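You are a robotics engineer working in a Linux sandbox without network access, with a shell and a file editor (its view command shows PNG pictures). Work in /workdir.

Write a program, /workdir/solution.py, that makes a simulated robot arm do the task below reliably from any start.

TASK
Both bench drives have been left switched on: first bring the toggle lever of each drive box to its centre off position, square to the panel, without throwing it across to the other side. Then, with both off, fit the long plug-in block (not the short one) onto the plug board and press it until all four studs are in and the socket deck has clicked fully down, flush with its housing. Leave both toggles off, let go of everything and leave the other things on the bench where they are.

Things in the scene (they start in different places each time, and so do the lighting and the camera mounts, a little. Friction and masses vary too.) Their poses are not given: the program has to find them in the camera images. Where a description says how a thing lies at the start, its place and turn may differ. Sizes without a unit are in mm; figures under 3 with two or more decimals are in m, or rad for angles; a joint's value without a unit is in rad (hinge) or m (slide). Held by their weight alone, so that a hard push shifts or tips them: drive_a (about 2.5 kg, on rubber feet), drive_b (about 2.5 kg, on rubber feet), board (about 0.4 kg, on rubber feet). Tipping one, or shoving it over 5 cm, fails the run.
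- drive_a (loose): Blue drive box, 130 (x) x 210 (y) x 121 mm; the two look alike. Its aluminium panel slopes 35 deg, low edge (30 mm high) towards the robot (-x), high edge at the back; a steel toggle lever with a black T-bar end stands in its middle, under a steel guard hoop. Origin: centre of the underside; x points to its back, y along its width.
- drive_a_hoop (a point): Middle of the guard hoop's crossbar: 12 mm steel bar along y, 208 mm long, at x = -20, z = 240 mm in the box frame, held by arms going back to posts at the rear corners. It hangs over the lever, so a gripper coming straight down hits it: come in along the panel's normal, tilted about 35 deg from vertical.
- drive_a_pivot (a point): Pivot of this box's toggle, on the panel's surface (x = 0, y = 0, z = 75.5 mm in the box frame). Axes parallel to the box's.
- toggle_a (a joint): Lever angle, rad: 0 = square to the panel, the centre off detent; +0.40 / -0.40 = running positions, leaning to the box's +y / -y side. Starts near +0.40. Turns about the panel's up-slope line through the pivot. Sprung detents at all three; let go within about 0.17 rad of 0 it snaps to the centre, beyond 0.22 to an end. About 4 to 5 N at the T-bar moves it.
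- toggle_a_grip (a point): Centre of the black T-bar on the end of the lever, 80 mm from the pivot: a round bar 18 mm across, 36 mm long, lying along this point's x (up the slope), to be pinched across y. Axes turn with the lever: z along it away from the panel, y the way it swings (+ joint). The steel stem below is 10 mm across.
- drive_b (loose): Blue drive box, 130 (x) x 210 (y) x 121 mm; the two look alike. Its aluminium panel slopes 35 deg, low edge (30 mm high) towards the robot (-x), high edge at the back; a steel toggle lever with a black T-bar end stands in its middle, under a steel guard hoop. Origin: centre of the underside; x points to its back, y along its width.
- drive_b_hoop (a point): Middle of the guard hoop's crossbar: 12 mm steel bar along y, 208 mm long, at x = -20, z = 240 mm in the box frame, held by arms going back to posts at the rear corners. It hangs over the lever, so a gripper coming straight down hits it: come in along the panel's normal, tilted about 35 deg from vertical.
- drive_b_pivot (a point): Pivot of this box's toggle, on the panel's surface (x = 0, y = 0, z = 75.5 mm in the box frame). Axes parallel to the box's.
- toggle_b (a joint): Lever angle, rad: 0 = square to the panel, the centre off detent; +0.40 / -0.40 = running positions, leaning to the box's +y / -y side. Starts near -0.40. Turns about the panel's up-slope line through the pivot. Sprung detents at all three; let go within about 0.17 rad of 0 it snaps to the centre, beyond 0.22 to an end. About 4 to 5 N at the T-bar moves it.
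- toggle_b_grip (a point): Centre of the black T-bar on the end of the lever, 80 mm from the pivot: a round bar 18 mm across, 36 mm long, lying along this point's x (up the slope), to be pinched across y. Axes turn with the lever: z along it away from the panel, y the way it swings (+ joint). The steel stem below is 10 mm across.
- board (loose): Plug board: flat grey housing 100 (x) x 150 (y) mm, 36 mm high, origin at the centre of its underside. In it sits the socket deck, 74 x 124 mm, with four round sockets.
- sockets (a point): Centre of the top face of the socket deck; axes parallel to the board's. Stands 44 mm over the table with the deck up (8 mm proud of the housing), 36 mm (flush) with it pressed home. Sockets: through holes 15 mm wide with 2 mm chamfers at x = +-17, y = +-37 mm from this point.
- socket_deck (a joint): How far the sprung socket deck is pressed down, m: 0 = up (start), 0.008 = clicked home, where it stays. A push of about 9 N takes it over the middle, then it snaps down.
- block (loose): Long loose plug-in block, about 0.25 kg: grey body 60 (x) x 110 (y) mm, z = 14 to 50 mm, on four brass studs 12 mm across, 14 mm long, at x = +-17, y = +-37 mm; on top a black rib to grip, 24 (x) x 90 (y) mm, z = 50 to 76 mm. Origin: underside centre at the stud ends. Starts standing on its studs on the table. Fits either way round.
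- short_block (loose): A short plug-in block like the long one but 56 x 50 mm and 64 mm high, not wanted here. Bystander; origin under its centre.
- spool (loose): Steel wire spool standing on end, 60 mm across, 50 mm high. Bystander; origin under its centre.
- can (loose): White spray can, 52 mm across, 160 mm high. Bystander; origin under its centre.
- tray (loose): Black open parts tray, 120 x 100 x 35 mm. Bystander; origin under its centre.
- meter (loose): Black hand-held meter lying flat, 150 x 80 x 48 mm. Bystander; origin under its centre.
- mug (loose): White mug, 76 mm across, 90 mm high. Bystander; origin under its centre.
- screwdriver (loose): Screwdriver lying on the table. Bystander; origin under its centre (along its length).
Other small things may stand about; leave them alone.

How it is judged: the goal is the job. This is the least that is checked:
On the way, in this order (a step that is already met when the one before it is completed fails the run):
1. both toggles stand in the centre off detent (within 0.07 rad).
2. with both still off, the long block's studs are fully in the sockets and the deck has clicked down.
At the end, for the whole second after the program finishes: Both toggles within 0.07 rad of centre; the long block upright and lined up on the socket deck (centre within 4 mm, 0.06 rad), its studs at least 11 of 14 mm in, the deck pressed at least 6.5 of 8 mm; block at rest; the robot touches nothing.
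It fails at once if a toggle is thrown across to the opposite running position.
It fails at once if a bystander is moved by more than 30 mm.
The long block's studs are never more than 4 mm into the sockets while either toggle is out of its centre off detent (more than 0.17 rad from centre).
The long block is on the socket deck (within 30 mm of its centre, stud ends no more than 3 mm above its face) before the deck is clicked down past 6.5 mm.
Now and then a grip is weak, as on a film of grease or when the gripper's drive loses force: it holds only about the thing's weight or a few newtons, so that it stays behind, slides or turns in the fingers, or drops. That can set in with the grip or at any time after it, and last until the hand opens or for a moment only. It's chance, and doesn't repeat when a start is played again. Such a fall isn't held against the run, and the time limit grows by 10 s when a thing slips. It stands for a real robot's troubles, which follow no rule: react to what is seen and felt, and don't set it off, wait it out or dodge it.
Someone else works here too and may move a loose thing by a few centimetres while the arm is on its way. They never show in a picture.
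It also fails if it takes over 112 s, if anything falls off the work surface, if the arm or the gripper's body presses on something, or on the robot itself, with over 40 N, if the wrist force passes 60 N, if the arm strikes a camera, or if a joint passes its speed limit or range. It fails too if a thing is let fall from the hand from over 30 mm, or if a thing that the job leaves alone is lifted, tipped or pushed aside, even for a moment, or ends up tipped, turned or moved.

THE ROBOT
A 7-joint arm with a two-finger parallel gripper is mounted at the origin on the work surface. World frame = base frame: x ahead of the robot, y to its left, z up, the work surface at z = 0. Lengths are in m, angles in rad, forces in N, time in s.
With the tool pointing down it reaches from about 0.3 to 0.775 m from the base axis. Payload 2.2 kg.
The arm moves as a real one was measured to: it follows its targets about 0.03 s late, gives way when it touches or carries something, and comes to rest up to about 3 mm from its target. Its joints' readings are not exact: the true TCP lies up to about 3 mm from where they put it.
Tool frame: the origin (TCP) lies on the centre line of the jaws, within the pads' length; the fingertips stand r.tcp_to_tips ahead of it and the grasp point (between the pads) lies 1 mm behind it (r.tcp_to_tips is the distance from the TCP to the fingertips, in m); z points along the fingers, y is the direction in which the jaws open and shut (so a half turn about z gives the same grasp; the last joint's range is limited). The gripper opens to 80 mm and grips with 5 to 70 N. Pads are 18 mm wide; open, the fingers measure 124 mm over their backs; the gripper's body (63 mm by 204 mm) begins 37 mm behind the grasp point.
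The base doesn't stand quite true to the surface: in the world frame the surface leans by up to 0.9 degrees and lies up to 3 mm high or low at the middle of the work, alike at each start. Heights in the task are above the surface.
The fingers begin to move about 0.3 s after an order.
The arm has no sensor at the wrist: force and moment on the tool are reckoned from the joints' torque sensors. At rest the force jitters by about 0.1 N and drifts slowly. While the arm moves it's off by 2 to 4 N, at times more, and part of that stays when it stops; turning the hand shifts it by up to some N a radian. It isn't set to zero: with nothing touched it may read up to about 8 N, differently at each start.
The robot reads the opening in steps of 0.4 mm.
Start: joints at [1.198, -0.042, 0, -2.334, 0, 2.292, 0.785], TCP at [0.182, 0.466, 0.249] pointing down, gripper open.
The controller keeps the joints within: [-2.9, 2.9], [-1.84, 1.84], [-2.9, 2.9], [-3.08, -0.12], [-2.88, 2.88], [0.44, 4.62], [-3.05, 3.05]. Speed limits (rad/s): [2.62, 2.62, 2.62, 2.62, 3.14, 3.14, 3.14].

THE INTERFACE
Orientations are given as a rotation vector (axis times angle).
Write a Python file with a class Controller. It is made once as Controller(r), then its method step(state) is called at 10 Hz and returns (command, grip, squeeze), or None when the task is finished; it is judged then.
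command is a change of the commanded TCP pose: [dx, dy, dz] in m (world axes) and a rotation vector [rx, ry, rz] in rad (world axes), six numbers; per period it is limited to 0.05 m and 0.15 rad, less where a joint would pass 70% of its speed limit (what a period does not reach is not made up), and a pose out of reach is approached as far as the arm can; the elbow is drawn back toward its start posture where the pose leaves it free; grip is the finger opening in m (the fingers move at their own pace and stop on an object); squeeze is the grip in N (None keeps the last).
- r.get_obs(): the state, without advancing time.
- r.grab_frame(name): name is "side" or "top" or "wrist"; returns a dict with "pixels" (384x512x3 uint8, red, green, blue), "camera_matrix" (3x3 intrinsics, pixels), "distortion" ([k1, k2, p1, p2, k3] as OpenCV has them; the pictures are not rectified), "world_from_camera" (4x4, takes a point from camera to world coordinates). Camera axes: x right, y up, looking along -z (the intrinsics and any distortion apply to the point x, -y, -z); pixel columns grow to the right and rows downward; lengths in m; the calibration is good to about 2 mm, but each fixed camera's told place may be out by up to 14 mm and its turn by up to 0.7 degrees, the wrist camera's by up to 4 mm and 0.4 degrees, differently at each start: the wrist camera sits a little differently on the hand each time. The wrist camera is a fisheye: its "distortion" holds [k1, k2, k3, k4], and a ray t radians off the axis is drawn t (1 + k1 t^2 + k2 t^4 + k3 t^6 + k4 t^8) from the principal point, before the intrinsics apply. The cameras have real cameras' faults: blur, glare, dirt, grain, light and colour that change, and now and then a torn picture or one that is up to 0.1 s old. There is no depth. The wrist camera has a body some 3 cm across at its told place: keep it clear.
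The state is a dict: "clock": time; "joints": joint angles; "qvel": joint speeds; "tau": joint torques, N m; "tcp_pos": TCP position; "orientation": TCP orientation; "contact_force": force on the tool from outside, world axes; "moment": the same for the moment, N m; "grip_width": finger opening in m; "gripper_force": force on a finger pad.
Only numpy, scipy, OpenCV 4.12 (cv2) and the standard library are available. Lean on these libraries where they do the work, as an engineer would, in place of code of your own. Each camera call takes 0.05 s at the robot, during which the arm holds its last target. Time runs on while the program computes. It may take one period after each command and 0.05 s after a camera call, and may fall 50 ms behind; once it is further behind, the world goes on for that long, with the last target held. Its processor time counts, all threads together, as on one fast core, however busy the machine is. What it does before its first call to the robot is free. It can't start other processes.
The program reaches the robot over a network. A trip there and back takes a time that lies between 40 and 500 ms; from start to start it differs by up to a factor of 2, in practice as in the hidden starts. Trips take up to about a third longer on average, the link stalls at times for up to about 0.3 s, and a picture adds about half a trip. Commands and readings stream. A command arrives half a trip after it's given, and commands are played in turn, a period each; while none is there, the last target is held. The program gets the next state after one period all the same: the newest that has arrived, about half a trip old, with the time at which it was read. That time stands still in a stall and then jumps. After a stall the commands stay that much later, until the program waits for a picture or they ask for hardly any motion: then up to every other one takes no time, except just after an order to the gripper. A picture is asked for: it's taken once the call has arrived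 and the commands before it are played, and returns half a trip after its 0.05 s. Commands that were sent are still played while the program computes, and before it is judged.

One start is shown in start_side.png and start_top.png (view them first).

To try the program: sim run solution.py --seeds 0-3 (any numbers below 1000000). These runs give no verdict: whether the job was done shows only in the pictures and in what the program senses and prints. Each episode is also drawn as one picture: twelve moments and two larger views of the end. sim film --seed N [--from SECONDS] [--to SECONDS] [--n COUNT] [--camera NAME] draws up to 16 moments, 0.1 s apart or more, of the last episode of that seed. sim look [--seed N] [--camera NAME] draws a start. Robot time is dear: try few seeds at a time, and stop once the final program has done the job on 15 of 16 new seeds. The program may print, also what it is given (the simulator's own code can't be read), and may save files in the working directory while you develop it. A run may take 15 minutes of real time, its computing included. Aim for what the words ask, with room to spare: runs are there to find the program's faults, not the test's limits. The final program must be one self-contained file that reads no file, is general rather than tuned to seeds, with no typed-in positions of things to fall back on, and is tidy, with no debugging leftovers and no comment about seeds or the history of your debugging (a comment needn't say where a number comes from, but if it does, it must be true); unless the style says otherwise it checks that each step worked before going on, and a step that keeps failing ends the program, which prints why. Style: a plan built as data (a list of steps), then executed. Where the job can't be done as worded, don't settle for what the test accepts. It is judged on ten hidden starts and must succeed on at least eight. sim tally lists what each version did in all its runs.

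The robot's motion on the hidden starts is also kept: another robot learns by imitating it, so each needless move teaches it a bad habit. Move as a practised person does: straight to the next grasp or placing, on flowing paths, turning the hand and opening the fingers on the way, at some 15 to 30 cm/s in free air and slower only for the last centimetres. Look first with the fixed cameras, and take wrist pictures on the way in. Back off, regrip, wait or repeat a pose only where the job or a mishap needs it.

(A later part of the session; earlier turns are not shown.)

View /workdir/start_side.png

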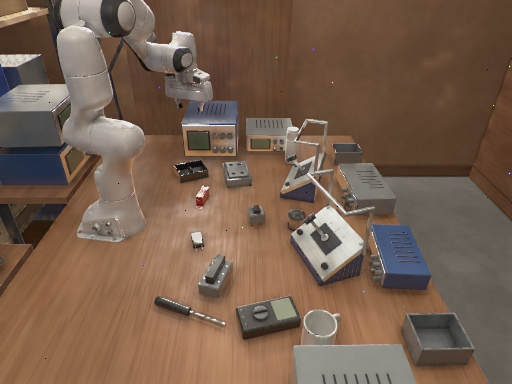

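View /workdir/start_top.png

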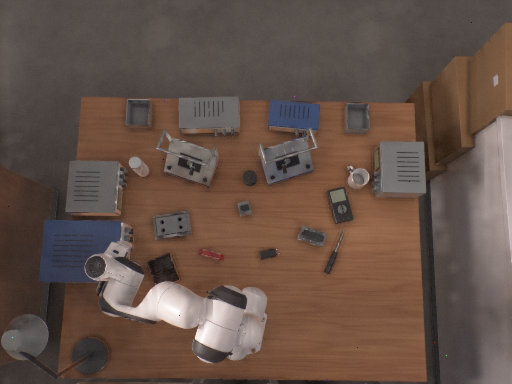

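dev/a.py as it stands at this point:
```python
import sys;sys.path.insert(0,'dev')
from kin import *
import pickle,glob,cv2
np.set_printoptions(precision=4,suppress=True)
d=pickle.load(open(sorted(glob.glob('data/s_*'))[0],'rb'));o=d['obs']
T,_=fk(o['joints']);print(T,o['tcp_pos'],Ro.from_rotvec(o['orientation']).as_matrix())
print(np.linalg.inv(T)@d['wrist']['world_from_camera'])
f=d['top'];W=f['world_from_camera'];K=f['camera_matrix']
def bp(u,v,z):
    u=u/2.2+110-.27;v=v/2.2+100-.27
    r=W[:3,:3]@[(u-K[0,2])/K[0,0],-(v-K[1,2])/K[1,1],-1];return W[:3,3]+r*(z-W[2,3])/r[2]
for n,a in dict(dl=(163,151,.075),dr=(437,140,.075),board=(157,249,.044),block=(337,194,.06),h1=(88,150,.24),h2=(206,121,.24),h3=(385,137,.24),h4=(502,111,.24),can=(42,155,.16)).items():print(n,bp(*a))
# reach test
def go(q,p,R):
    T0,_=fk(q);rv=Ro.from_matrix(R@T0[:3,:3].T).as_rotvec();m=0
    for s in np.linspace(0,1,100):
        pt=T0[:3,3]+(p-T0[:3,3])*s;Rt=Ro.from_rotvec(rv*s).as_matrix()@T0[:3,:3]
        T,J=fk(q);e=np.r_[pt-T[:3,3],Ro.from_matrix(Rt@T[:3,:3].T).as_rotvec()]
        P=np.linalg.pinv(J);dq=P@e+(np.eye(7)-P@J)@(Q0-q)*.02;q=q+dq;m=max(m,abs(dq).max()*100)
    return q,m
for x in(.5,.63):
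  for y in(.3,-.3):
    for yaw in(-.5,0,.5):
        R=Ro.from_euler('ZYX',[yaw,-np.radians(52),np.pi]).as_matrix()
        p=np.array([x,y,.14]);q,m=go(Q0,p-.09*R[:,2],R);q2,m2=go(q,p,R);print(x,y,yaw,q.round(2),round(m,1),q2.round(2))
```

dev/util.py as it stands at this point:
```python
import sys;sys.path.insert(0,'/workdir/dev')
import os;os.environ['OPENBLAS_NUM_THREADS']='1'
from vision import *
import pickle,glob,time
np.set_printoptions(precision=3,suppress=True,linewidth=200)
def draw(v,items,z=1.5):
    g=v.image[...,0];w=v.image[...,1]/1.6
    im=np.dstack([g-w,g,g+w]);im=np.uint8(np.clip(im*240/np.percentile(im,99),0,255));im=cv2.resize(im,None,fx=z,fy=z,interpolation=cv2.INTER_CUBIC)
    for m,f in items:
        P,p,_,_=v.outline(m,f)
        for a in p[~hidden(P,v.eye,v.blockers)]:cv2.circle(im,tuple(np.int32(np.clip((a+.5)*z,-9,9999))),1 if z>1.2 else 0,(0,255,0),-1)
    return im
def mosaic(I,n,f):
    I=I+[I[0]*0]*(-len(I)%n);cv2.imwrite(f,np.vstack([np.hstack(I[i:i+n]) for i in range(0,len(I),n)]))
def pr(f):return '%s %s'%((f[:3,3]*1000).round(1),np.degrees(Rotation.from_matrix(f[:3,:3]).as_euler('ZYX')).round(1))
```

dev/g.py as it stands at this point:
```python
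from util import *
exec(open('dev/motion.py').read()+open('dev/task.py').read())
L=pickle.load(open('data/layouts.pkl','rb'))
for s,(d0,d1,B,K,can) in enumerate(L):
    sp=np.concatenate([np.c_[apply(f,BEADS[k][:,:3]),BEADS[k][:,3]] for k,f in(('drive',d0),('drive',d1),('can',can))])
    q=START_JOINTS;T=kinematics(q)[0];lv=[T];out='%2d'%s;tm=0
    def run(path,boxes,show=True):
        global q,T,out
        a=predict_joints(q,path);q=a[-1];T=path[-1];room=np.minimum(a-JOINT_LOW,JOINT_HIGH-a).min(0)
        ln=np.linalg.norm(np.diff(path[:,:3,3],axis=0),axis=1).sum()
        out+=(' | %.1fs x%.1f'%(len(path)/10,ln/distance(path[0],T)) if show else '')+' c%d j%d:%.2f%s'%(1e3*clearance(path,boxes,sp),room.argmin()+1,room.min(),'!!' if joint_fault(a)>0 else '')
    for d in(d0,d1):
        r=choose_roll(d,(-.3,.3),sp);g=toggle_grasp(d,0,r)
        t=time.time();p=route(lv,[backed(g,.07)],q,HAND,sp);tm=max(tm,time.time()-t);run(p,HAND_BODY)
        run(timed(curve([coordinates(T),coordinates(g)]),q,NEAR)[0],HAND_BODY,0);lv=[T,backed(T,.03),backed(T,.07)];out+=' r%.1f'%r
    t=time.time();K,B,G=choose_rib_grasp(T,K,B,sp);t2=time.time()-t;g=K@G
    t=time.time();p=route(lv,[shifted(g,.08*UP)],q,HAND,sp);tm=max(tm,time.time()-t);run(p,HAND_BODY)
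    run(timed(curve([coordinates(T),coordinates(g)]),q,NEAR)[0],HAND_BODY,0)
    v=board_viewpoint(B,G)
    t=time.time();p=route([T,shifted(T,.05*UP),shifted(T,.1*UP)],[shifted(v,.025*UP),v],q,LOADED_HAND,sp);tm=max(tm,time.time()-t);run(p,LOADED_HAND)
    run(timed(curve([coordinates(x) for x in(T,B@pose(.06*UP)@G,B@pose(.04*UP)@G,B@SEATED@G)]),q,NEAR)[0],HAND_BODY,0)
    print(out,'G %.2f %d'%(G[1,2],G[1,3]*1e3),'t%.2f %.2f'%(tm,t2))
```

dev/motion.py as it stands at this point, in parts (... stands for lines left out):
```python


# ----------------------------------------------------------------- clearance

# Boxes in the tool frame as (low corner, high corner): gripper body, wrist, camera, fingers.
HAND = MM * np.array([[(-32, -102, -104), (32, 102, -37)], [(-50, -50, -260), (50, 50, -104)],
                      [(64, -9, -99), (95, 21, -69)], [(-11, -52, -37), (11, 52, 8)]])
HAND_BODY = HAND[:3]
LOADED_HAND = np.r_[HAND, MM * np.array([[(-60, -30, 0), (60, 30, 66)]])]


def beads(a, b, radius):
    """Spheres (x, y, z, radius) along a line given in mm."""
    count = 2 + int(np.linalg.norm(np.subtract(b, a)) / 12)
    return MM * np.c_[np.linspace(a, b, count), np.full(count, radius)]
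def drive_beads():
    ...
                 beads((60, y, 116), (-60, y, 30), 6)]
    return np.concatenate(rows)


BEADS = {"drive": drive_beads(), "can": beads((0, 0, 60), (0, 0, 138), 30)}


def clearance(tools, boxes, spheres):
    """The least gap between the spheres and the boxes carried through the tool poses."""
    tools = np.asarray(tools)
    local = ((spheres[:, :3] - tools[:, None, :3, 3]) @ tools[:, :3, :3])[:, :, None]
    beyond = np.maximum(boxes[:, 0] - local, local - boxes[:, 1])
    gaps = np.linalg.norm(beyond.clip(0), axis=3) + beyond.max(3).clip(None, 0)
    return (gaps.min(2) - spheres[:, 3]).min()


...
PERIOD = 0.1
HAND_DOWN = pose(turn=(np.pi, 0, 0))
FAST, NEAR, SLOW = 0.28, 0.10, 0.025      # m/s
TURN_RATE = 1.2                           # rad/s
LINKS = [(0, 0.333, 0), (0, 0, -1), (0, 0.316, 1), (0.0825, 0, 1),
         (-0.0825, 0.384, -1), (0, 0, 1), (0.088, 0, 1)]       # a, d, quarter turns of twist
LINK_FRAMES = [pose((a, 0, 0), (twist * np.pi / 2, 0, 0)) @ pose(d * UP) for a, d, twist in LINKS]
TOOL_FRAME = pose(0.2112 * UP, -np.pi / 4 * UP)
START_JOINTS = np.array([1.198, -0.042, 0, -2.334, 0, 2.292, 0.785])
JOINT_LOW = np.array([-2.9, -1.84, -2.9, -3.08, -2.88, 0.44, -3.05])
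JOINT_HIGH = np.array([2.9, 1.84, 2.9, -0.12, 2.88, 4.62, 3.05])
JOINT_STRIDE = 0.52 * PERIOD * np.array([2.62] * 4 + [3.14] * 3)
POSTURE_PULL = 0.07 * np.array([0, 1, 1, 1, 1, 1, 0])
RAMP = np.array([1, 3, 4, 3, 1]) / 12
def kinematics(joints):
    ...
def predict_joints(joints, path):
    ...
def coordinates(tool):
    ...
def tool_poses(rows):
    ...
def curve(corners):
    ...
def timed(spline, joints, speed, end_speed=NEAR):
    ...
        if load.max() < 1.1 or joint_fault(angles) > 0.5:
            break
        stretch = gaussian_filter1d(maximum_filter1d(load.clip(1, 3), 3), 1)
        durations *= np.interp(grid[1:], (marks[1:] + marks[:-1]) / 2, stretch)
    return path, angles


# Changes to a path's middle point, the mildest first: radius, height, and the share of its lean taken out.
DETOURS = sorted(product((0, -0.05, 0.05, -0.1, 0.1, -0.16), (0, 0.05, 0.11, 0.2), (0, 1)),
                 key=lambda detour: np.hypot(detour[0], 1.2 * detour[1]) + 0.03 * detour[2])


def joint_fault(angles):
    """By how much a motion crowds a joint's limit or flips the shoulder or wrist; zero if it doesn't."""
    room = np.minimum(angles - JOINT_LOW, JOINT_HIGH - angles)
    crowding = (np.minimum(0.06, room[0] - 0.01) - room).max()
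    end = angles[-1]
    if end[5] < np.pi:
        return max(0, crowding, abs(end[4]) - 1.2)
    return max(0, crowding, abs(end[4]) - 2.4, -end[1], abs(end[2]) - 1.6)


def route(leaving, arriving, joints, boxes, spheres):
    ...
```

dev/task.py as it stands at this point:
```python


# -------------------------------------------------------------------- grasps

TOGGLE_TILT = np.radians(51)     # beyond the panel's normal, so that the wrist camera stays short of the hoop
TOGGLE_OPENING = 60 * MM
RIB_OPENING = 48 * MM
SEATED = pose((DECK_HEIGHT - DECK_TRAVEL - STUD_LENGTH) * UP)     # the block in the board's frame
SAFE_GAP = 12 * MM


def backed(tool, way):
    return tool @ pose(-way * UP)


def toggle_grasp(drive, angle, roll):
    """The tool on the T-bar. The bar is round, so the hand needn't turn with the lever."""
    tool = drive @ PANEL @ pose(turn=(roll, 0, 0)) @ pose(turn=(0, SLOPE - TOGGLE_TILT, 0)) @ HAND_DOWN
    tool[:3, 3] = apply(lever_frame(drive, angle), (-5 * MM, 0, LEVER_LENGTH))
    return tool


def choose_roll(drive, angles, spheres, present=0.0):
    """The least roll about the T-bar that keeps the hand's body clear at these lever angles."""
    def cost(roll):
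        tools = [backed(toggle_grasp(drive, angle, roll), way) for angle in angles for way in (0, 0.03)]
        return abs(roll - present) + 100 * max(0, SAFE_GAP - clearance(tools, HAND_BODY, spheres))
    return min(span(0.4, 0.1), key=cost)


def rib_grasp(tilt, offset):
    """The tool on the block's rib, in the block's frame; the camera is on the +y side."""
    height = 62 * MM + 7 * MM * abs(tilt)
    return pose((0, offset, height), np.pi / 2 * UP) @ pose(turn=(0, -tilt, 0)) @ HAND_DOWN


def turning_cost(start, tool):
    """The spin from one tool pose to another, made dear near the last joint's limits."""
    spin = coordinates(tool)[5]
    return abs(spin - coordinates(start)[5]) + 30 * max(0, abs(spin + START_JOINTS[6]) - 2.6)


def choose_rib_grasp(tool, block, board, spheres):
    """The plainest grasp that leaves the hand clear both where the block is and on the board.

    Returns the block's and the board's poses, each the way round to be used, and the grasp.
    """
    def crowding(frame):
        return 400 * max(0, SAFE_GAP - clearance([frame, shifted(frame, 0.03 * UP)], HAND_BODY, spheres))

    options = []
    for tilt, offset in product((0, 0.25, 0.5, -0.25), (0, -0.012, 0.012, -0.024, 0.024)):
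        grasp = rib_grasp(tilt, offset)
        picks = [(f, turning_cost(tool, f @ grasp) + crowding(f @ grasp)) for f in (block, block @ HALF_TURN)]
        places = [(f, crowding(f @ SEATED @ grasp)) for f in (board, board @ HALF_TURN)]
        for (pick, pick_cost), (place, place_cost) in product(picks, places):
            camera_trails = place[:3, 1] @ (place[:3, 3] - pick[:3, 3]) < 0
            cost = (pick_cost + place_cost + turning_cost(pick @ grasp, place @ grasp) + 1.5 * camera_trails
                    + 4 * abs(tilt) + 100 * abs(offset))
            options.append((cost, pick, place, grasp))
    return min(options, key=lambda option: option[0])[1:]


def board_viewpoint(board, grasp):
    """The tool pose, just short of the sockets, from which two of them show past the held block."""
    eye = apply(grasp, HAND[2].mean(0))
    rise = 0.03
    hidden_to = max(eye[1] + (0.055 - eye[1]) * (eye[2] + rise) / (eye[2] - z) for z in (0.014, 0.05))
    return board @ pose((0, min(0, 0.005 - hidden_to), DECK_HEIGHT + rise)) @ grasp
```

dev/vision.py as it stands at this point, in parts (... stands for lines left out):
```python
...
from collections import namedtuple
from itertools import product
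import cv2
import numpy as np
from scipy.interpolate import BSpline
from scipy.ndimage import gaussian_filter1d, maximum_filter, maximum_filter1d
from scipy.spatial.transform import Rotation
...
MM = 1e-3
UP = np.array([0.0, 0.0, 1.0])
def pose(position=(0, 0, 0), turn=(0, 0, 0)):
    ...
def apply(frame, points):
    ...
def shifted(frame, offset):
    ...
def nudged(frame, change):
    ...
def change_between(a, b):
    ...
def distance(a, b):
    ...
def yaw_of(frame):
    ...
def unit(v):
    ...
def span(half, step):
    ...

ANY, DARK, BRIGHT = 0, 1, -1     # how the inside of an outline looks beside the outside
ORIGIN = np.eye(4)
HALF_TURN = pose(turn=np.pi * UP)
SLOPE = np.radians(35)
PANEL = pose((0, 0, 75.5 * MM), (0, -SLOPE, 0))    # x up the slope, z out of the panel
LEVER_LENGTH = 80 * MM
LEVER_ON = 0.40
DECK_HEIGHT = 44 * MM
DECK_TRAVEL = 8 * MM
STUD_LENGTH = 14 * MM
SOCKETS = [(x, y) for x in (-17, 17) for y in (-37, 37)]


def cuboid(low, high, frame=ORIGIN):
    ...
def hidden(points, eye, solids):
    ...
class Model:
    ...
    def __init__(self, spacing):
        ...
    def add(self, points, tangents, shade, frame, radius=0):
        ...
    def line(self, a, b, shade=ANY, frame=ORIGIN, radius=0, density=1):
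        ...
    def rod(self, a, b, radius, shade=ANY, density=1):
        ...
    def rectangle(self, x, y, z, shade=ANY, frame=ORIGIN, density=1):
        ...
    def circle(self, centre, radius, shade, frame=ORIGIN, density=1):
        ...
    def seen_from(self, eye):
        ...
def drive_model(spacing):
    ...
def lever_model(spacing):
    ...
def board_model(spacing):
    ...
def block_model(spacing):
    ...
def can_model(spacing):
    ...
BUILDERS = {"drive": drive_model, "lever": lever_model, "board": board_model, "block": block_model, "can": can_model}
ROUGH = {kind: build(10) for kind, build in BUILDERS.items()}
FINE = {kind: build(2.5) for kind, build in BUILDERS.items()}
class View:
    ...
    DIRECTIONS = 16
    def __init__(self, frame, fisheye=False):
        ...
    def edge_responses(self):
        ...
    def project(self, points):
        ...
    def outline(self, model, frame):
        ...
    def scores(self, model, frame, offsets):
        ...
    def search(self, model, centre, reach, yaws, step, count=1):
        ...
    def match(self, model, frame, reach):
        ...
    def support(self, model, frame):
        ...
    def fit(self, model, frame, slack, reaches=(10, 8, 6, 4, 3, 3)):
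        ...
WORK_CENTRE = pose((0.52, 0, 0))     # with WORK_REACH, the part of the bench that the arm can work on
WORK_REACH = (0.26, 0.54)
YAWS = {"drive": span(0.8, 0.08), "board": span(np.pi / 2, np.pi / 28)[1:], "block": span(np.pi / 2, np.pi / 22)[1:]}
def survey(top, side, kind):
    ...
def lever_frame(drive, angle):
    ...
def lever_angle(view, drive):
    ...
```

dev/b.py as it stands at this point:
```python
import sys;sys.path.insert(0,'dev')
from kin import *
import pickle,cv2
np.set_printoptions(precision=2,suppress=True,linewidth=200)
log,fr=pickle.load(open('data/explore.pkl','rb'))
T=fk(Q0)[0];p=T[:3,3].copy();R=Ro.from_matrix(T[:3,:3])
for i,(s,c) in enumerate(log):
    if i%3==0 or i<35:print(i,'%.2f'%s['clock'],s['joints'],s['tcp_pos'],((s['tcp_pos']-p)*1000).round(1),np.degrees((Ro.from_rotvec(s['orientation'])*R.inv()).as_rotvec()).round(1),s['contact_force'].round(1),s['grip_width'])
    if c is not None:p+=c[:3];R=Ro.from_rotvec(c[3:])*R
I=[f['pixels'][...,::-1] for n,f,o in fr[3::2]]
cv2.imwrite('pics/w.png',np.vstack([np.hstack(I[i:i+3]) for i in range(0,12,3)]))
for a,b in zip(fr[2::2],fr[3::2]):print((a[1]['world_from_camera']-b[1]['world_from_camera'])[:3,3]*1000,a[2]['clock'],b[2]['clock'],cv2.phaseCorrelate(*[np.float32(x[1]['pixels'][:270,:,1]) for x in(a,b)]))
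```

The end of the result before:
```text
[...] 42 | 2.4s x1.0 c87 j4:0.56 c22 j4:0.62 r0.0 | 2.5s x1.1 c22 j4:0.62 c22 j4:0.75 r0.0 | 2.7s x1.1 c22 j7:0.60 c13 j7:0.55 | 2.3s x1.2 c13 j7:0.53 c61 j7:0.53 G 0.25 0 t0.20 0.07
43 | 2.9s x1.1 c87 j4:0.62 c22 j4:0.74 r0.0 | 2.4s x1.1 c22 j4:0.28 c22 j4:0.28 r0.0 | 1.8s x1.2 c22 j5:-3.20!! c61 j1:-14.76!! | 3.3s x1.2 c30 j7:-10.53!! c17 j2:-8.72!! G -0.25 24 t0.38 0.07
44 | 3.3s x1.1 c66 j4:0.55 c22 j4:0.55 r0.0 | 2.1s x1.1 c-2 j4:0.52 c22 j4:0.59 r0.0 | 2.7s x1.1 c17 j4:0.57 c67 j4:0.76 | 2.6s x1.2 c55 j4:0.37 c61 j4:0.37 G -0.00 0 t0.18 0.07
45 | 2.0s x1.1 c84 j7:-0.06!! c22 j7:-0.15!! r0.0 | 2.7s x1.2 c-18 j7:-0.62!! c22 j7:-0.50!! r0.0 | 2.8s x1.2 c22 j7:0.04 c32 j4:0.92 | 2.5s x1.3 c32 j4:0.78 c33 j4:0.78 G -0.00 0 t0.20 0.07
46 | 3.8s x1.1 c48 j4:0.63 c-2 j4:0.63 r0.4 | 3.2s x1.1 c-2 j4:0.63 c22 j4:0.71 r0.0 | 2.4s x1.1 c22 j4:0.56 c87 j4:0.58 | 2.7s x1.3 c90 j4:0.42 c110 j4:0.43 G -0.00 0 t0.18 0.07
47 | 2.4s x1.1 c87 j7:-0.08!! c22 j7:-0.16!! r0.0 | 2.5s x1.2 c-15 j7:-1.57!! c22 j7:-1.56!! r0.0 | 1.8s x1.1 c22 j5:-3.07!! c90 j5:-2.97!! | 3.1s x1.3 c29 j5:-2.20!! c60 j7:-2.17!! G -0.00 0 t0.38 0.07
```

```bash
cd /workdir; python3 - <<'E'
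s=open('dev/motion.py').read()
a=s.index("# Changes to a path");b=s.index('def joint_fault')
s=s[:a]+'''# How far out and up the middle of a path may be moved, the mildest first.
DETOURS = sorted(product((0, -0.035, 0.035, -0.07, 0.07, -0.11, 0.11), (0, 0.035, 0.08, 0.14)),
                 key=lambda detour: np.hypot(detour[0], 1.2 * detour[1]))


'''+s[b:]
a=s.index("def route")
s=s[:a]+'''def via_points(a, b):
    """Two rows of coordinates that shape the way from a to b."""
    vias = np.array([(2 * a + b) / 3, (a + 2 * b) / 3])
    tilts = np.array([np.arccos(np.cos(row[3]) * np.cos(row[4])) for row in (a, b)])
    tilted = tilts > 0.65
    if not tilted.any():
        # An upright hand goes straight; a tilted one swings round the base to give its wrist room.
        vias[:, 0] *= np.cos((a[1] - b[1]) / 2)
    elif not tilted.all():
        # Pitching the hand while it doesn't lean takes the wrist through straight without flipping it.
        vias[:, 3] = np.where(tilted, 0.95, 0.55) * tilts.max()
        vias[:, 4] = 0
    return vias


def route(leaving, arriving, joints, boxes, spheres):
    """The most direct free path that leaves by one list of poses and arrives by another."""
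    first, last = [coordinates(p) for p in leaving], [coordinates(p) for p in arriving]
    vias = via_points(first[-1], last[0])
    direct = max(distance(leaving[0], arriving[-1]) / FAST, np.linalg.norm(first[0][3:] - last[-1][3:]) / TURN_RATE)
    wanted_gaps = np.minimum(gaps([*leaving, *arriving], boxes, spheres) - 4 * MM, 0.025)
    blocked, free = [], []
    for outward, lift in DETOURS:
        spline = curve([*first, *(vias + (outward, 0, lift, 0, 0, 0)), *last])
        shortfall = (wanted_gaps - gaps(tool_poses(spline(np.linspace(0, 1, 30))), boxes, spheres)).max()
        if shortfall > 0:
            blocked.append((shortfall, spline))
            continue
        path, angles = timed(spline, joints, FAST)
        delay = len(path) * PERIOD - direct + 100 * joint_fault(angles)
        free.append((delay + 5 * np.hypot(outward, lift), path))
        if len(free) == 10 or min(cost for cost, _ in free) < 1.3 + 0.5 * len(free):
            break
    if free:
        return min(free, key=lambda option: option[0])[1]
    return timed(min(blocked, key=lambda option: option[0])[1], joints, FAST)[0]
'''
a=s.index("def clearance");b=s.index("# ----",a)
s=s[:a]+'''def gaps(tools, boxes, spheres):
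    """For each box carried through the tool poses, its least gap to the spheres."""
    tools = np.asarray(tools)
    local = ((spheres[:, :3] - tools[:, None, :3, 3]) @ tools[:, :3, :3]).transpose(2, 0, 1).copy()
    low, high = boxes.transpose(1, 0, 2)[..., None, None]
    beyond = np.maximum(low - local, local - high)
    return (np.linalg.norm(beyond.clip(0), axis=1) + beyond.max(1).clip(None, 0) - spheres[:, 3]).min((1, 2))


def crowding(tools, spheres):
    """By how much the gripper's body, wrist or camera comes nearer to the spheres than is safe."""
    return max(0, SAFE_GAP - gaps(tools, HAND[:3], spheres).min())


'''+s[b:]
s=s.replace("HAND_BODY = HAND[:3]\n","").replace("66)]])]\n","66)]])]\nSAFE_GAP = 12 * MM\n")
s=s.replace("[(-11, -52, -37), (11, 52, 8)]])","\n                      [(-11, -56, -37), (11, -24, 8)], [(-11, 24, -37), (11, 56, 8)]])").replace("-69)], \n","-69)],\n")
open('dev/motion.py','w').write(s)
s=open('dev/task.py').read().replace("SAFE_GAP = 12 * MM\n","").replace("max(0, SAFE_GAP - clearance(tools, HAND_BODY, spheres))","crowding(tools, spheres)")
s=s.replace("def crowding(frame)","def squeezed(frame)").replace("crowding(f @","squeezed(f @").replace("max(0, SAFE_GAP - clearance([frame, shifted(frame, 0.03 * UP)], HAND_BODY, spheres))","crowding([frame, shifted(frame, 0.03 * UP)], spheres)")
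open('dev/task.py','w').write(s)
s=open('dev/g.py').read().replace("L=pickle","clearance=lambda *a:gaps(*a).min();HAND_BODY=HAND[:3]\nL=pickle")
open('dev/g.py','w').write(s)
E
python3 dev/g.py
```

```text
 0 | 2.2s x1.0 c87 j4:0.42 c22 j4:0.54 r0.0 | 2.9s x1.1 c22 j4:0.44 c22 j6:0.66 r0.0 | 2.8s x1.8 c21 j4:0.19 c22 j4:0.81 | 2.8s x1.3 c24 j4:0.64 c16 j4:0.66 G -0.00 0 t0.18 0.06
 1 | 2.8s x1.0 c87 j4:0.37 c22 j4:0.73 r0.0 | 3.3s x1.1 c22 j4:0.31 c22 j6:0.62 r0.0 | 2.8s x1.1 c22 j4:0.46 c83 j4:0.64 | 3.2s x1.2 c26 j4:0.20 c12 j4:0.87 G -0.25 0 t0.06 0.06
 2 | 3.3s x1.0 c64 j4:0.54 c22 j2:0.87 r0.0 | 2.9s x1.1 c22 j4:0.57 c22 j6:0.79 r0.0 | 2.3s x1.2 c22 j4:0.45 c59 j4:0.60 | 2.3s x1.2 c46 j4:0.56 c27 j4:0.76 G -0.00 0 t0.04 0.06
 3 | 2.2s x1.0 c87 j4:0.39 c22 j4:0.46 r0.0 | 2.8s x1.1 c22 j4:0.47 c22 j4:0.61 r0.0 | 2.9s x1.2 c22 j4:0.45 c54 j4:0.65 | 2.2s x1.3 c42 j4:0.55 c15 j4:0.61 G -0.00 0 t0.04 0.06
 4 | 3.2s x1.0 c87 j4:0.48 c22 j4:0.67 r0.0 | 2.6s x1.1 c22 j4:0.58 c22 j4:0.68 r0.0 | 3.2s x1.1 c-7 j4:0.50 c-2 j2:1.16 | 3.4s x1.2 c-4 j4:0.68 c4 j4:0.91 G -0.25 24 t0.06 0.06
 5 | 2.5s x1.0 c87 j4:0.40 c22 j4:0.88 r0.0 | 2.7s x1.1 c22 j4:0.49 c22 j4:0.64 r0.0 | 3.0s x1.1 c22 j4:0.43 c19 j4:0.63 | 2.4s x1.2 c19 j4:0.45 c94 j4:0.53 G -0.00 0 t0.09 0.06
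 6 | 3.5s x1.0 c87 j4:0.44 c22 j4:0.65 r0.0 | 2.7s x1.1 c22 j4:0.42 c22 j6:0.65 r0.0 | 3.9s x1.1 c22 j4:0.25 c67 j4:0.55 | 3.0s x1.3 c62 j4:0.36 c62 j4:0.37 G -0.00 0 t0.26 0.06
 7 | 2.1s x1.0 c87 j4:0.40 c22 j4:0.49 r0.0 | 2.6s x1.1 c22 j4:0.51 c22 j4:0.68 r0.0 | 1.7s x1.1 c22 j4:0.48 c70 j4:0.64 | 2.7s x1.3 c55 j4:0.55 c21 j4:0.59 G -0.00 0 t0.02 0.06
 8 | 2.8s x1.0 c87 j4:0.52 c22 j4:0.73 r0.0 | 3.0s x1.1 c22 j4:0.40 c22 j6:0.72 r0.0 | 2.3s x1.1 c22 j4:0.35 c99 j4:0.55 | 3.0s x1.2 c72 j4:0.37 c33 j4:0.74 G -0.00 0 t0.03 0.06
 9 | 3.1s x1.0 c74 j4:0.47 c22 j4:0.97 r0.0 | 3.0s x1.1 c22 j4:0.55 c22 j6:0.88 r0.0 | 3.2s x1.1 c19 j4:0.56 c49 j4:0.72 | 2.9s x1.2 c44 j4:0.56 c36 j4:0.87 G -0.00 0 t0.05 0.06
10 | 3.3s x1.0 c87 j4:0.48 c22 j4:0.91 r0.0 | 3.1s x1.2 c22 j4:0.26 c22 j6:0.52 r0.0 | 3.8s x1.2 c22 j4:0.51 c87 j4:0.51 | 2.4s x1.3 c33 j4:0.32 c14 j4:0.59 G 0.48 0 t0.25 0.06
11 | 2.9s x1.0 c72 j4:0.48 c9 j4:0.79 r0.4 | 2.4s x1.1 c9 j4:0.33 c22 j4:0.33 r0.0 | 2.8s x1.1 c22 j4:0.29 c40 j4:0.61 | 3.0s x1.2 c19 j4:0.43 c23 j4:0.50 G -0.00 0 t0.05 0.06
12 | 2.8s x1.0 c84 j4:0.29 c22 j4:0.39 r0.0 | 2.6s x1.2 c22 j4:0.31 c22 j4:0.75 r0.0 | 2.1s x1.1 c22 j4:0.50 c66 j4:0.80 | 3.1s x1.3 c29 j4:0.48 c12 j4:0.64 G -0.25 0 t0.07 0.07
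13 | 2.2s x1.0 c72 j4:0.34 c9 j4:0.77 r0.4 | 2.3s x1.1 c9 j4:0.34 c22 j4:0.35 r0.0 | 3.4s x1.2 c22 j4:0.35 c111 j4:0.74 | 2.8s x1.2 c38 j4:0.39 c40 j4:0.50 G -0.00 0 t0.10 0.07
14 | 3.5s x1.0 c87 j4:0.35 c22 j4:0.79 r0.0 | 2.5s x1.2 c22 j4:0.52 c22 j6:0.86 r0.0 | 2.4s x1.3 c22 j4:0.59 c31 j4:0.79 | 2.2s x1.3 c20 j4:0.62 c13 j4:0.84 G -0.00 12 t0.17 0.07
15 | 3.5s x1.0 c67 j4:0.38 c22 j6:0.78 r0.0 | 3.0s x1.1 c22 j4:0.36 c22 j4:0.40 r0.0 | 1.7s x1.2 c22 j4:0.35 c26 j4:0.65 | 3.2s x1.2 c26 j4:0.33 c60 j4:0.57 G -0.00 0 t0.20 0.06
16 | 2.2s x1.0 c87 j4:0.39 c22 j4:0.51 r0.0 | 2.3s x1.2 c22 j4:0.50 c22 j4:0.62 r0.0 | 3.3s x1.1 c22 j4:0.36 c62 j4:0.45 | 1.7s x1.5 c62 j4:0.45 c69 j4:0.53 G -0.00 0 t0.06 0.06
17 | 2.9s x1.0 c87 j4:0.45 c22 j4:0.56 r0.0 | 2.9s x1.1 c22 j4:0.23 c22 j6:0.57 r0.0 | 3.4s x1.4 c22 j4:0.44 c32 j4:0.45 | 2.5s x1.3 c26 j4:0.31 c114 j4:0.53 G 0.25 0 t0.17 0.06
18 | 2.8s x1.1 c87 j4:0.63 c22 j2:0.77 r0.0 | 2.7s x1.1 c22 j4:0.47 c22 j4:0.71 r0.0 | 1.8s x1.1 c22 j4:0.53 c91 j4:0.70 | 2.7s x1.2 c40 j4:0.52 c42 j4:0.63 G -0.00 0 t0.20 0.07
19 | 3.5s x1.0 c87 j4:0.36 c22 j6:0.72 r0.0 | 2.8s x1.3 c21 j4:0.49 c22 j4:0.67 r0.0 | 2.8s x1.1 c22 j4:0.36 c132 j4:0.45 | 2.9s x1.2 c37 j4:0.44 c51 j4:0.68 G -0.00 0 t0.16 0.06
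20 | 2.7s x1.0 c87 j4:0.30 c22 j6:0.75 r0.0 | 3.0s x1.1 c22 j4:0.28 c22 j4:0.56 r0.0 | 2.2s x1.2 c22 j4:0.29 c45 j4:0.62 | 2.7s x1.2 c29 j4:0.26 c29 j4:0.47 G -0.00 0 t0.12 0.06
21 | 2.9s x1.0 c87 j4:0.21 c22 j6:0.57 r0.0 | 3.9s x1.5 c22 j4:0.17 c22 j4:0.62 r0.0 | 2.9s x1.2 c22 j4:0.46 c49 j4:0.79 | 3.2s x1.2 c37 j4:0.13 c99 j4:0.71 G -0.00 0 t0.16 0.06
22 | 3.1s x1.0 c87 j4:0.33 c22 j4:0.57 r0.0 | 2.4s x1.1 c22 j4:0.54 c22 j4:0.71 r0.0 | 2.7s x1.1 c22 j4:0.39 c69 j4:0.54 | 3.6s x1.2 c57 j4:0.44 c44 j4:0.58 G -0.00 0 t0.13 0.06
23 | 2.3s x1.0 c87 j4:0.40 c22 j4:0.56 r0.0 | 2.6s x1.1 c22 j4:0.49 c22 j4:0.55 r0.0 | 2.8s x1.1 c3 j4:0.44 c3 j4:0.67 | 2.4s x1.2 c4 j4:0.57 c40 j4:0.69 G -0.00 0 t0.03 0.06
24 | 3.2s x1.0 c69 j4:0.36 c22 j6:0.86 r0.0 | 3.2s x1.1 c22 j4:0.43 c22 j6:0.89 r0.0 | 2.9s x1.1 c22 j4:0.52 c24 j4:0.66 | 2.8s x1.3 c25 j4:0.47 c99 j4:0.48 G -0.00 0 t0.13 0.06
25 | 2.6s x1.0 c77 j4:0.16 c22 j4:0.23 r0.0 | 2.1s x1.2 c22 j4:0.11 c22 j4:0.52 r0.0 | 2.9s x1.2 c22 j4:0.38 c31 j4:0.74 | 3.0s x1.2 c31 j4:0.11 c52 j4:0.44 G -0.00 0 t0.04 0.06
26 | 2.9s x1.0 c86 j4:0.51 c22 j4:0.77 r0.0 | 2.3s x1.1 c22 j4:0.51 c22 j4:0.51 r0.0 | 2.4s x1.1 c22 j4:0.48 c27 j4:0.86 | 2.9s x1.2 c27 j4:0.50 c55 j4:0.61 G -0.00 0 t0.05 0.06
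27 | 3.4s x1.0 c40 j4:0.54 c22 j2:0.80 r0.0 | 2.6s x1.1 c22 j4:0.60 c22 j4:0.78 r0.0 | 2.0s x1.1 c22 j4:0.50 c150 j4:0.67 | 3.2s x1.1 c58 j4:0.45 c55 j4:0.86 G -0.00 0 t0.18 0.06
28 | 3.0s x1.0 c87 j4:0.48 c22 j4:0.66 r0.0 | 3.0s x1.3 c22 j4:0.29 c22 j4:0.46!! r0.0 | 5.6s x1.5 c22 j4:0.17 c69 j4:0.84 | 3.3s x1.2 c36 j4:0.13 c51 j4:0.69 G -0.00 0 t0.37 0.06
29 | 3.3s x1.0 c66 j4:0.28 c22 j4:0.31 r0.0 | 2.1s x1.1 c22 j4:0.33 c22 j4:0.66 r0.0 | 4.0s x1.1 c22 j4:0.37 c60 j4:0.71 | 3.1s x1.2 c31 j4:0.28 c86 j4:0.63 G -0.00 0 t0.31 0.06
30 | 2.4s x1.0 c87 j4:0.41 c22 j4:0.50 r0.0 | 2.8s x1.1 c22 j4:0.47 c22 j4:0.49 r0.0 | 3.3s x2.3 c17 j4:0.26 c17 j4:0.87 | 3.0s x1.2 c17 j4:0.49 c80 j4:0.49 G -0.00 0 t0.28 0.06
31 | 2.8s x1.0 c87 j4:0.28 c22 j4:0.46 r0.0 | 2.5s x1.1 c22 j4:0.39 c22 j6:0.70 r0.0 | 3.0s x1.2 c22 j4:0.43 c63 j4:0.46 | 3.0s x1.3 c57 j4:0.38 c45 j4:0.41 G -0.00 0 t0.15 0.06
32 | 3.0s x1.0 c86 j4:0.29 c22 j4:0.41 r0.0 | 2.4s x1.4 c19 j4:0.34 c22 j4:0.58 r0.0 | 2.1s x1.2 c22 j4:0.55 c57 j4:0.90 | 3.5s x1.2 c30 j4:0.37 c28 j4:0.53 G -0.00 0 t0.06 0.06
33 | 3.3s x1.0 c85 j4:0.45 c22 j4:0.57 r0.0 | 2.7s x1.1 c22 j4:0.47 c22 j4:0.47 r0.0 | 2.1s x1.2 c22 j4:0.39 c18 j4:0.62 | 2.8s x1.2 c18 j4:0.34 c93 j4:0.48 G -0.00 0 t0.07 0.06
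34 | 3.0s x1.0 c81 j4:0.50 c22 j4:0.74 r0.0 | 2.7s x1.1 c22 j4:0.66 c22 j4:0.73 r0.0 | 1.9s x1.2 c22 j4:0.60 c44 j4:0.85 | 3.0s x1.3 c30 j4:0.43 c109 j4:0.43 G -0.00 0 t0.07 0.06
35 | 2.8s x1.0 c87 j4:0.23 c22 j6:0.66 r0.0 | 3.0s x1.2 c22 j4:0.14 c22 j4:0.72 r0.0 | 4.3s x1.2 c-6 j4:0.28 c25 j4:0.95 | 3.4s x1.5 c21 j4:0.38 c35 j4:0.60 G -0.00 0 t0.12 0.06
36 | 3.2s x1.0 c87 j4:0.30 c22 j6:0.65 r0.0 | 4.1s x1.4 c22 j4:0.20 c22 j4:0.72 r0.0 | 3.0s x1.1 c22 j4:0.45 c54 j4:0.65 | 2.7s x1.3 c26 j4:0.06 c23 j4:0.43 G -0.00 0 t0.19 0.06
37 | 3.3s x1.0 c85 j4:0.34 c22 j6:0.64 r0.0 | 2.7s x1.3 c22 j4:0.31 c22 j4:0.64 r0.0 | 2.9s x1.1 c19 j4:0.28 c57 j4:0.71 | 2.9s x1.2 c27 j4:0.45 c18 j4:0.78 G -0.00 0 t0.15 0.06
38 | 2.7s x1.0 c73 j4:0.53 c17 j4:0.88 r0.2 | 3.2s x1.1 c17 j4:0.50 c22 j4:0.53 r0.0 | 1.9s x1.3 c12 j4:0.52 c12 j4:1.05 | 2.9s x1.2 c13 j4:0.76 c7 j4:1.20 G -0.25 24 t0.03 0.06
39 | 3.1s x1.0 c87 j4:0.31 c22 j6:0.57 r0.0 | 3.1s x1.2 c22 j4:0.14 c22 j4:0.52 r0.0 | 4.0s x1.3 c21 j4:0.31 c50 j4:0.73 | 2.6s x1.3 c41 j4:0.23 c40 j4:0.44 G -0.00 0 t0.28 0.06
40 | 2.2s x1.0 c86 j4:0.39 c22 j4:0.47 r0.0 | 2.5s x1.1 c22 j4:0.39 c22 j6:0.71 r0.0 | 2.6s x1.2 c22 j4:0.32 c67 j4:0.52 | 3.1s x1.3 c66 j4:0.38 c84 j4:0.42 G -0.00 0 t0.20 0.06
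41 | 3.2s x1.0 c56 j4:0.51 c22 j6:0.96 r0.0 | 2.7s x1.1 c22 j4:0.49 c22 j4:0.74 r0.0 | 3.0s x1.1 c22 j4:0.46 c94 j4:0.67 | 2.9s x1.2 c43 j4:0.52 c20 j4:0.63 G -0.00 0 t0.07 0.06
42 | 3.1s x1.0 c87 j4:0.48 c22 j4:0.62 r0.0 | 2.5s x1.1 c22 j4:0.62 c22 j4:0.75 r0.0 | 3.3s x1.1 c22 j4:0.59 c13 j7:0.74 | 2.3s x1.2 c13 j4:0.55 c61 j4:0.55 G 0.25 0 t0.07 0.06
43 | 2.8s x1.0 c87 j4:0.52 c22 j4:0.90 r0.0 | 2.4s x1.1 c22 j4:0.28 c22 j4:0.28 r0.0 | 2.0s x1.2 c22 j4:0.29 c61 j4:0.64 | 3.2s x1.2 c30 j4:0.47 c17 j4:1.20 G -0.25 24 t0.13 0.06
44 | 3.9s x1.0 c85 j4:0.44 c22 j4:0.55 r0.0 | 2.2s x1.1 c22 j4:0.42 c22 j4:0.61 r0.0 | 3.3s x1.1 c22 j4:0.41 c67 j4:0.75 | 2.6s x1.2 c55 j4:0.36 c61 j4:0.37 G -0.00 0 t0.13 0.06
45 | 2.9s x1.0 c87 j4:0.44 c22 j6:0.91 r0.0 | 2.6s x1.1 c22 j4:0.43 c22 j4:0.67 r0.0 | 1.6s x1.2 c22 j4:0.61 c32 j4:0.91 | 2.6s x1.3 c32 j4:0.77 c33 j4:0.77 G -0.00 0 t0.07 0.06
46 | 3.0s x1.0 c48 j4:0.47 c-2 j4:0.66 r0.4 | 3.2s x1.1 c-2 j4:0.64 c22 j4:0.70 r0.0 | 2.4s x1.1 c22 j4:0.45 c87 j4:0.58 | 2.8s x1.3 c88 j4:0.40 c110 j4:0.43 G -0.00 0 t0.07 0.06
47 | 2.9s x1.0 c87 j4:0.22 c22 j6:0.55 r0.0 | 3.8s x1.4 c22 j4:0.28 c22 j4:0.79 r0.0 | 2.6s x1.1 c22 j4:0.53 c90 j4:0.73 | 2.9s x1.2 c40 j4:0.14 c60 j4:0.45 G -0.00 0 t0.14 0.06
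```

```bash
cd /workdir; cat > dev/job.py <<'E'


# ------------------------------------------------------------------- the arm

class Setback(Exception):
    """A step didn't work. resume names the step to go on from, if not the same one."""

    def __init__(self, reason, resume=None):
        super().__init__(reason)
        self.resume = resume


class Arm:
    """Streams motion to the robot. Methods that take time yield one command per period."""

    def __init__(self, robot):
        self.robot = robot
        self.state = robot.get_obs()
        self.target = self.tool
        self.grip, self.squeeze = TOGGLE_OPENING, TOGGLE_SQUEEZE

    @property
    def tool(self):
        return pose(self.state["tcp_pos"], self.state["orientation"])

    @property
    def force(self):
        return np.array(self.state["contact_force"])

    @property
    def width(self):
        return self.state["grip_width"]

    def follow(self, path, stop=None, closing=None):
        """Play a path; returns False if stop() cut it short.

        With closing, a grip force, the fingers are ordered so as to start as the path ends.
        """
        for i, target in enumerate(path[1:]):
            if stop and stop():
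                return False
            if closing and i >= len(path) - 5:
                self.grip, self.squeeze = 0.0, closing
            command, self.target = change_between(self.target, target), target
            yield command
        return True

    def move(self, poses, speed, end_speed=NEAR, **options):
        spline = curve([coordinates(p) for p in (self.target, *poses)])
        return self.follow(timed(spline, self.state["joints"], speed, end_speed)[0], **options)

    def wait(self, done, seconds):
        for _ in range(round(seconds / PERIOD)):
            if done():
                break
            yield np.zeros(6)
        return done()

    def look(self):
        """A wrist picture. The arm has come to rest for it, so its true pose becomes the target."""
        view = View(self.robot.grab_frame("wrist"), fisheye=True)
        self.state = self.robot.get_obs()
        self.target = view.camera @ self.tool_from_camera
        half = self.width / MM / 2
        for flip in (ORIGIN, HALF_TURN):
            view.blockers += [cuboid((-12, half - 3, -14), (12, half + 14, 10), self.target @ flip),
                              cuboid((-12, half + 3, -45), (12, half + 26, -10), self.target @ flip)]
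        return view


# ------------------------------------------------------------------- the job

RESTING = (0.01, 0.01, 0.01, 0.012, 0.012, 0.1)      # slack of a thing standing on the bench
GRIPPED = (0.004, 0.01, 0.01, 0.05, 0.008, 0.01)     # slack of the block between the pads
MIN_SCORE = 0.33
MIN_SUPPORT = 0.45
BUMP = 20.0             # N


class Job:
    """The steps of the job and what is known of the scene."""

    def __init__(self, arm):
        self.arm = arm
        self.drives, self.board, self.block, self.can = [], None, None, None
        self.grasp = None        # the tool in the block's frame
        self.way_out = []        # poses by which the hand leaves its present place

    # ---- shared parts

    def obstacles(self):
        things = [("drive", drive) for drive in self.drives] + [("can", self.can)] * (self.can is not None)
        return np.concatenate([np.c_[apply(frame, BEADS[kind][:, :3]), BEADS[kind][:, 3]] for kind, frame in things])

    def travel(self, arriving, boxes=HAND, stop=None):
        arm = self.arm
        path = route([arm.target, *self.way_out], arriving, arm.state["joints"], boxes, self.obstacles())
        self.way_out = []
        return arm.follow(path, stop)

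    def reach_in(self, grasp, above, squeeze):
        """Go the last centimetres to a grasp, by way of the pose above it, and close the fingers."""
        arm = self.arm
        idle = arm.force
        self.way_out = [above]
        if not (yield from arm.move([above, grasp], 0.15, 0.07, closing=squeeze,
                                    stop=lambda: np.linalg.norm(arm.force - idle) > BUMP)):
            raise Setback("the hand ran into something")

    @staticmethod
    def locate(view, kind, guess, reach=0.075, turn=0.45):
        """A thing's pose near a guess in a wrist view, or None."""
        _, frame = view.search(ROUGH[kind], guess, (reach, reach), span(turn, 0.05), 2.5 * MM)[0]
        support, frame = view.fit(FINE[kind], frame, RESTING)
        return frame if support > MIN_SUPPORT else None

    # ---- steps

    def find_things(self):
        top, side = (View(self.arm.robot.grab_frame(name)) for name in ("top", "side"))
        taken = []

        def best(kind, count, needed=True):
            places = [frame for score, frame in survey(top, side, kind)
                      if score > MIN_SCORE and all(distance(frame, other) > 0.09 for other in taken)]
            if needed and len(places) < count:
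                raise Setback(f"the fixed cameras don't show the {kind}")
            taken.extend(places[:count])
            return places[:count] or [None]

        self.drives = sorted(best("drive", 2), key=lambda drive: distance(drive, self.arm.target))
        (self.board,), (self.block,), (self.can,) = best("board", 1), best("block", 1), best("can", 1, needed=False)
        yield np.zeros(6)

    def read_drive(self, index):
        """Locate a drive in a wrist picture and return its lever's angle."""
        view = self.arm.look()
        drive = self.locate(view, "drive", self.drives[index])
        if drive is None:
            raise Setback("the wrist camera doesn't show the drive")
        self.drives[index] = drive
        support, angle = lever_angle(view, drive)
        if support < MIN_SUPPORT:
            raise Setback("the wrist camera doesn't show the lever")
        return angle

    def switch_off(self, index):
        arm = self.arm
        arm.grip = TOGGLE_OPENING
        roll = choose_roll(self.drives[index], [0], self.obstacles())
        yield from self.travel([backed(toggle_grasp(self.drives[index], 0, roll), 0.075)])
        angle = self.read_drive(index)
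        if abs(angle) < LEVER_OFF:
            return
        drive = self.drives[index]
        pinch = 0.8 * angle       # a little inward, so that the closing fingers can only draw the lever to off
        roll = choose_roll(drive, [0, pinch], self.obstacles(), roll)
        grasp = toggle_grasp(drive, pinch, roll)
        yield from self.reach_in(grasp, backed(grasp, 0.055), TOGGLE_SQUEEZE)
        yield from arm.wait(lambda: arm.width < 0.036, 1.5)
        yield from arm.move([toggle_grasp(drive, pinch / 2, roll), toggle_grasp(drive, 0, roll)], 0.06)
        arm.grip = TOGGLE_OPENING
        self.way_out = [backed(arm.target, 0.03), backed(arm.target, 0.07)]
        yield from arm.wait(lambda: False, 0.3)
        angle = self.read_drive(index)
        if abs(angle) > LEVER_OFF:
            raise Setback(f"the lever stands at {angle:.2f} rad")

    def pick_block(self):
        arm = self.arm
        arm.grip = RIB_OPENING
        block, _, grasp = choose_rib_grasp(arm.target, self.block, self.board, self.obstacles())
        yield from self.travel([shifted(block @ grasp, 0.08 * UP)])
        block = self.locate(arm.look(), "block", block)
        if block is None:
            raise Setback("the wrist camera doesn't show the block")
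        self.block, self.board, self.grasp = choose_rib_grasp(arm.target, block, self.board, self.obstacles())
        grasp = self.block @ self.grasp
        yield from self.reach_in(grasp, shifted(grasp, 0.06 * UP), RIB_SQUEEZE)
        yield from arm.wait(lambda: arm.width < RIB_WIDTH + 3 * MM, 2)
        if not self.holding():
            raise Setback("the fingers missed the rib")
        self.way_out = [shifted(grasp, 0.05 * UP), shifted(grasp, 0.1 * UP)]

    def holding(self):
        return abs(self.arm.width - RIB_WIDTH) < 4 * MM

    def held_block(self, view):
        """The block's pose between the pads, where it may have slid or swung, or None."""
        tool = self.arm.target
        expected = tool @ np.linalg.inv(self.grasp)
        offsets = np.array(list(product(span(4.5, 1.5), span(12, 1.5), span(12, 2) - 6))) * MM @ expected[:3, :3].T
        options = []
        for swing in span(0.6, 0.04):
            frame = tool @ pose(turn=(0, swing, 0)) @ np.linalg.inv(self.grasp)
            scores = view.scores(ROUGH["block"], frame, offsets)
            options.append((scores.max() - 0.2 * min(abs(swing), 0.2), shifted(frame, offsets[scores.argmax()])))
        support, frame = view.fit(FINE["block"], max(options, key=lambda option: option[0])[1], GRIPPED)
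        return frame if support > 0.3 else None

    def plug_in(self):
        arm = self.arm
        viewpoint = board_viewpoint(self.board, self.grasp)
        yield from self.travel([shifted(viewpoint, 0.025 * UP), viewpoint], LOADED_HAND, lambda: not self.holding())
        view = arm.look()
        block = self.held_block(view)
        if not self.holding() or block is None:
            raise Setback("the block slipped out of the fingers", "pick up the block")
        self.grasp = np.linalg.inv(block) @ arm.target
        view.blockers += [cuboid((-31, -56, 12), (31, 56, 51), block)]
        self.board = self.locate(view, "board", self.board)
        at = lambda h: self.board @ pose(h * UP) @ self.grasp
        yield from arm.move([at(0.062), at(0.052), at(0.036)], 0.1, SLOW)
        idle = arm.force
        yield from arm.move([at(0.010)], 0.012, stop=lambda: arm.force[2] - idle[2] > 15)
        yield from arm.wait(lambda: False, 0.6)
        arm.grip = RIB_OPENING
        yield from arm.wait(lambda: False, 0.8)
        self.locate(arm.look(), "block", self.board @ SEATED, 0.02)
        yield from arm.move([shifted(arm.target, 0.08 * UP)], 0.2, 0.2)
        self.locate(arm.look(), "block", self.board @ SEATED, 0.02)


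Step = namedtuple("Step", "name action arguments tries")
PLAN = [
    Step("find the things", Job.find_things, (), 3),
    Step("switch off the nearer drive", Job.switch_off, (0,), 2),
    Step("switch off the farther drive", Job.switch_off, (1,), 2),
    Step("pick up the block", Job.pick_block, (), 2),
    Step("plug in the block", Job.plug_in, (), 1),
]


def execute(plan, job):
    """Run the steps in turn, yielding their commands; a step that keeps failing ends the run."""
    names = [step.name for step in plan]
    failures = dict.fromkeys(names, 0)
    index = 0
    while index < len(plan):
        step = plan[index]
        try:
            yield from step.action(job, *step.arguments)
            index += 1
        except Setback as setback:
            failures[step.name] += 1
            if failures[step.name] >= step.tries:
                print(f"Giving up: could not {step.name}: {setback}.")
                return
            print(f"Could not {step.name}: {setback}. Trying again.")
            index = names.index(setback.resume or step.name)
    print("Done: both drives are off and the block is pressed home.")


class Controller:
    def __init__(self, r):
        self.arm = Arm(r)
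        self.commands = execute(PLAN, Job(self.arm))

    def step(self, state):
        self.arm.state = state
        command = next(self.commands, None)
        return None if command is None else (command, self.arm.grip, self.arm.squeeze)
E
python3 - <<'E'
s=open('dev/task.py').read().replace("TOGGLE_OPENING = 60 * MM\nRIB_OPENING = 48 * MM\n","TOGGLE_OPENING, TOGGLE_SQUEEZE = 58 * MM, 12.0\nRIB_OPENING, RIB_SQUEEZE = 48 * MM, 60.0\nRIB_WIDTH = 24 * MM\n")
open('dev/task.py','w').write(s)
s=open('dev/vision.py').read().replace("LEVER_ON = 0.40","LEVER_OFF = 0.07");open('dev/vision.py','w').write(s)
s=open('dev/job.py').read().replace("self.target = view.camera @ self.tool_from_camera","""if self.tool_from_camera is None:
            self.tool_from_camera = np.linalg.inv(view.camera) @ self.tool
        self.target = view.camera @ self.tool_from_camera""").replace("        self.target = self.tool\n","        self.target = self.tool\n        self.tool_from_camera = None\n        self.look()\n")
open('dev/job.py','w').write(s)
E
cat > dev/tail.py <<'E'

import pickle,time,traceback
_C=Controller;_REC=dict(log=[],fr=[],fits=[]);_now=[0]
def _pr(f):return '%s %s'%((f[:3,3]*1000).round(1),np.degrees(Rotation.from_matrix(f[:3,:3]).as_euler('ZYX')).round(1))
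np.set_printoptions(suppress=True)
_fit=View.fit
def _f(s,m,f,*a,**k):
    r=_fit(s,m,f,*a,**k);n=[k for k in FINE if FINE[k] is m][0]
    _REC['fits'].append((len(_REC['fr'])-1,n,f,r,list(s.blockers)));print('%.1f #%d'%(_now[0],len(_REC['fr'])-1),n,'%.2f'%r[0],_pr(r[1]));return r
View.fit=_f
_la=lever_angle
def lever_angle(v,d):
    r=_la(v,d);print('     lever %.2f %.3f'%r);_REC['fits'].append((len(_REC['fr'])-1,'lever',d,(r[0],lever_frame(d,r[1])),list(v.blockers)));return r
class _R:
    def __init__(s,r):s.r=r
    def get_obs(s):return s.r.get_obs()
    def grab_frame(s,n):
        f=s.r.grab_frame(n);_REC['fr'].append((n,f,s.r.get_obs(),len(_REC['log'])));return f
class Controller(_C):
    def __init__(s,r):super().__init__(_R(r));s.id=int(time.time()*1000)
    def step(s,st):
        _now[0]=st['clock']
        try:c=super().step(st)
        except Exception:print(traceback.format_exc());c=None
        _REC['log'].append((st,c,s.arm.target))
        if c is None or len(_REC['log'])%40==0:pickle.dump(_REC,open('/workdir/data/r_%d.pkl'%s.id,'wb'))
        if len(_REC['log'])==1:print('rec',s.id,)
        return c
E
cat > mk.sh <<'E'
cd /workdir; cat dev/vision.py dev/motion.py dev/task.py dev/job.py > solution.py; cat solution.py dev/tail.py > dev/dbg.py
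E
cat > dev/show.py <<'E'
from util import *
f=sorted(glob.glob('data/r_*%s.pkl'%(sys.argv[1] if sys.argv[1]!='-' else '')))[-1];R=pickle.load(open(f,'rb'))
I=[]
for i,(n,fr,o,k) in enumerate(R['fr']):
    F=[x for x in R['fits'] if x[0]==i]
    if n=='wrist' and F:
        v=View(fr,True);I.append(draw(v,[(FINE[x[1]],x[3][1]) for x in F],1.0))
mosaic(I,3,'pics/w.png')
if len(sys.argv)>2:
  for i,(s,c,T) in enumerate(R['log']):
    if float(sys.argv[2])<=s['clock']<=float(sys.argv[3]):print(i,'%.2f'%s['clock'],(T[:3,3]*1e3).round(1),(s['tcp_pos']*1e3).round(1),s['contact_force'].round(1),'w%.1f f%.0f'%(s['grip_width']*1e3,s['gripper_force']),c and c[1])
E
sh mk.sh; sim run dev/dbg.py --seeds 2; python3 dev/show.py - 0 99
```

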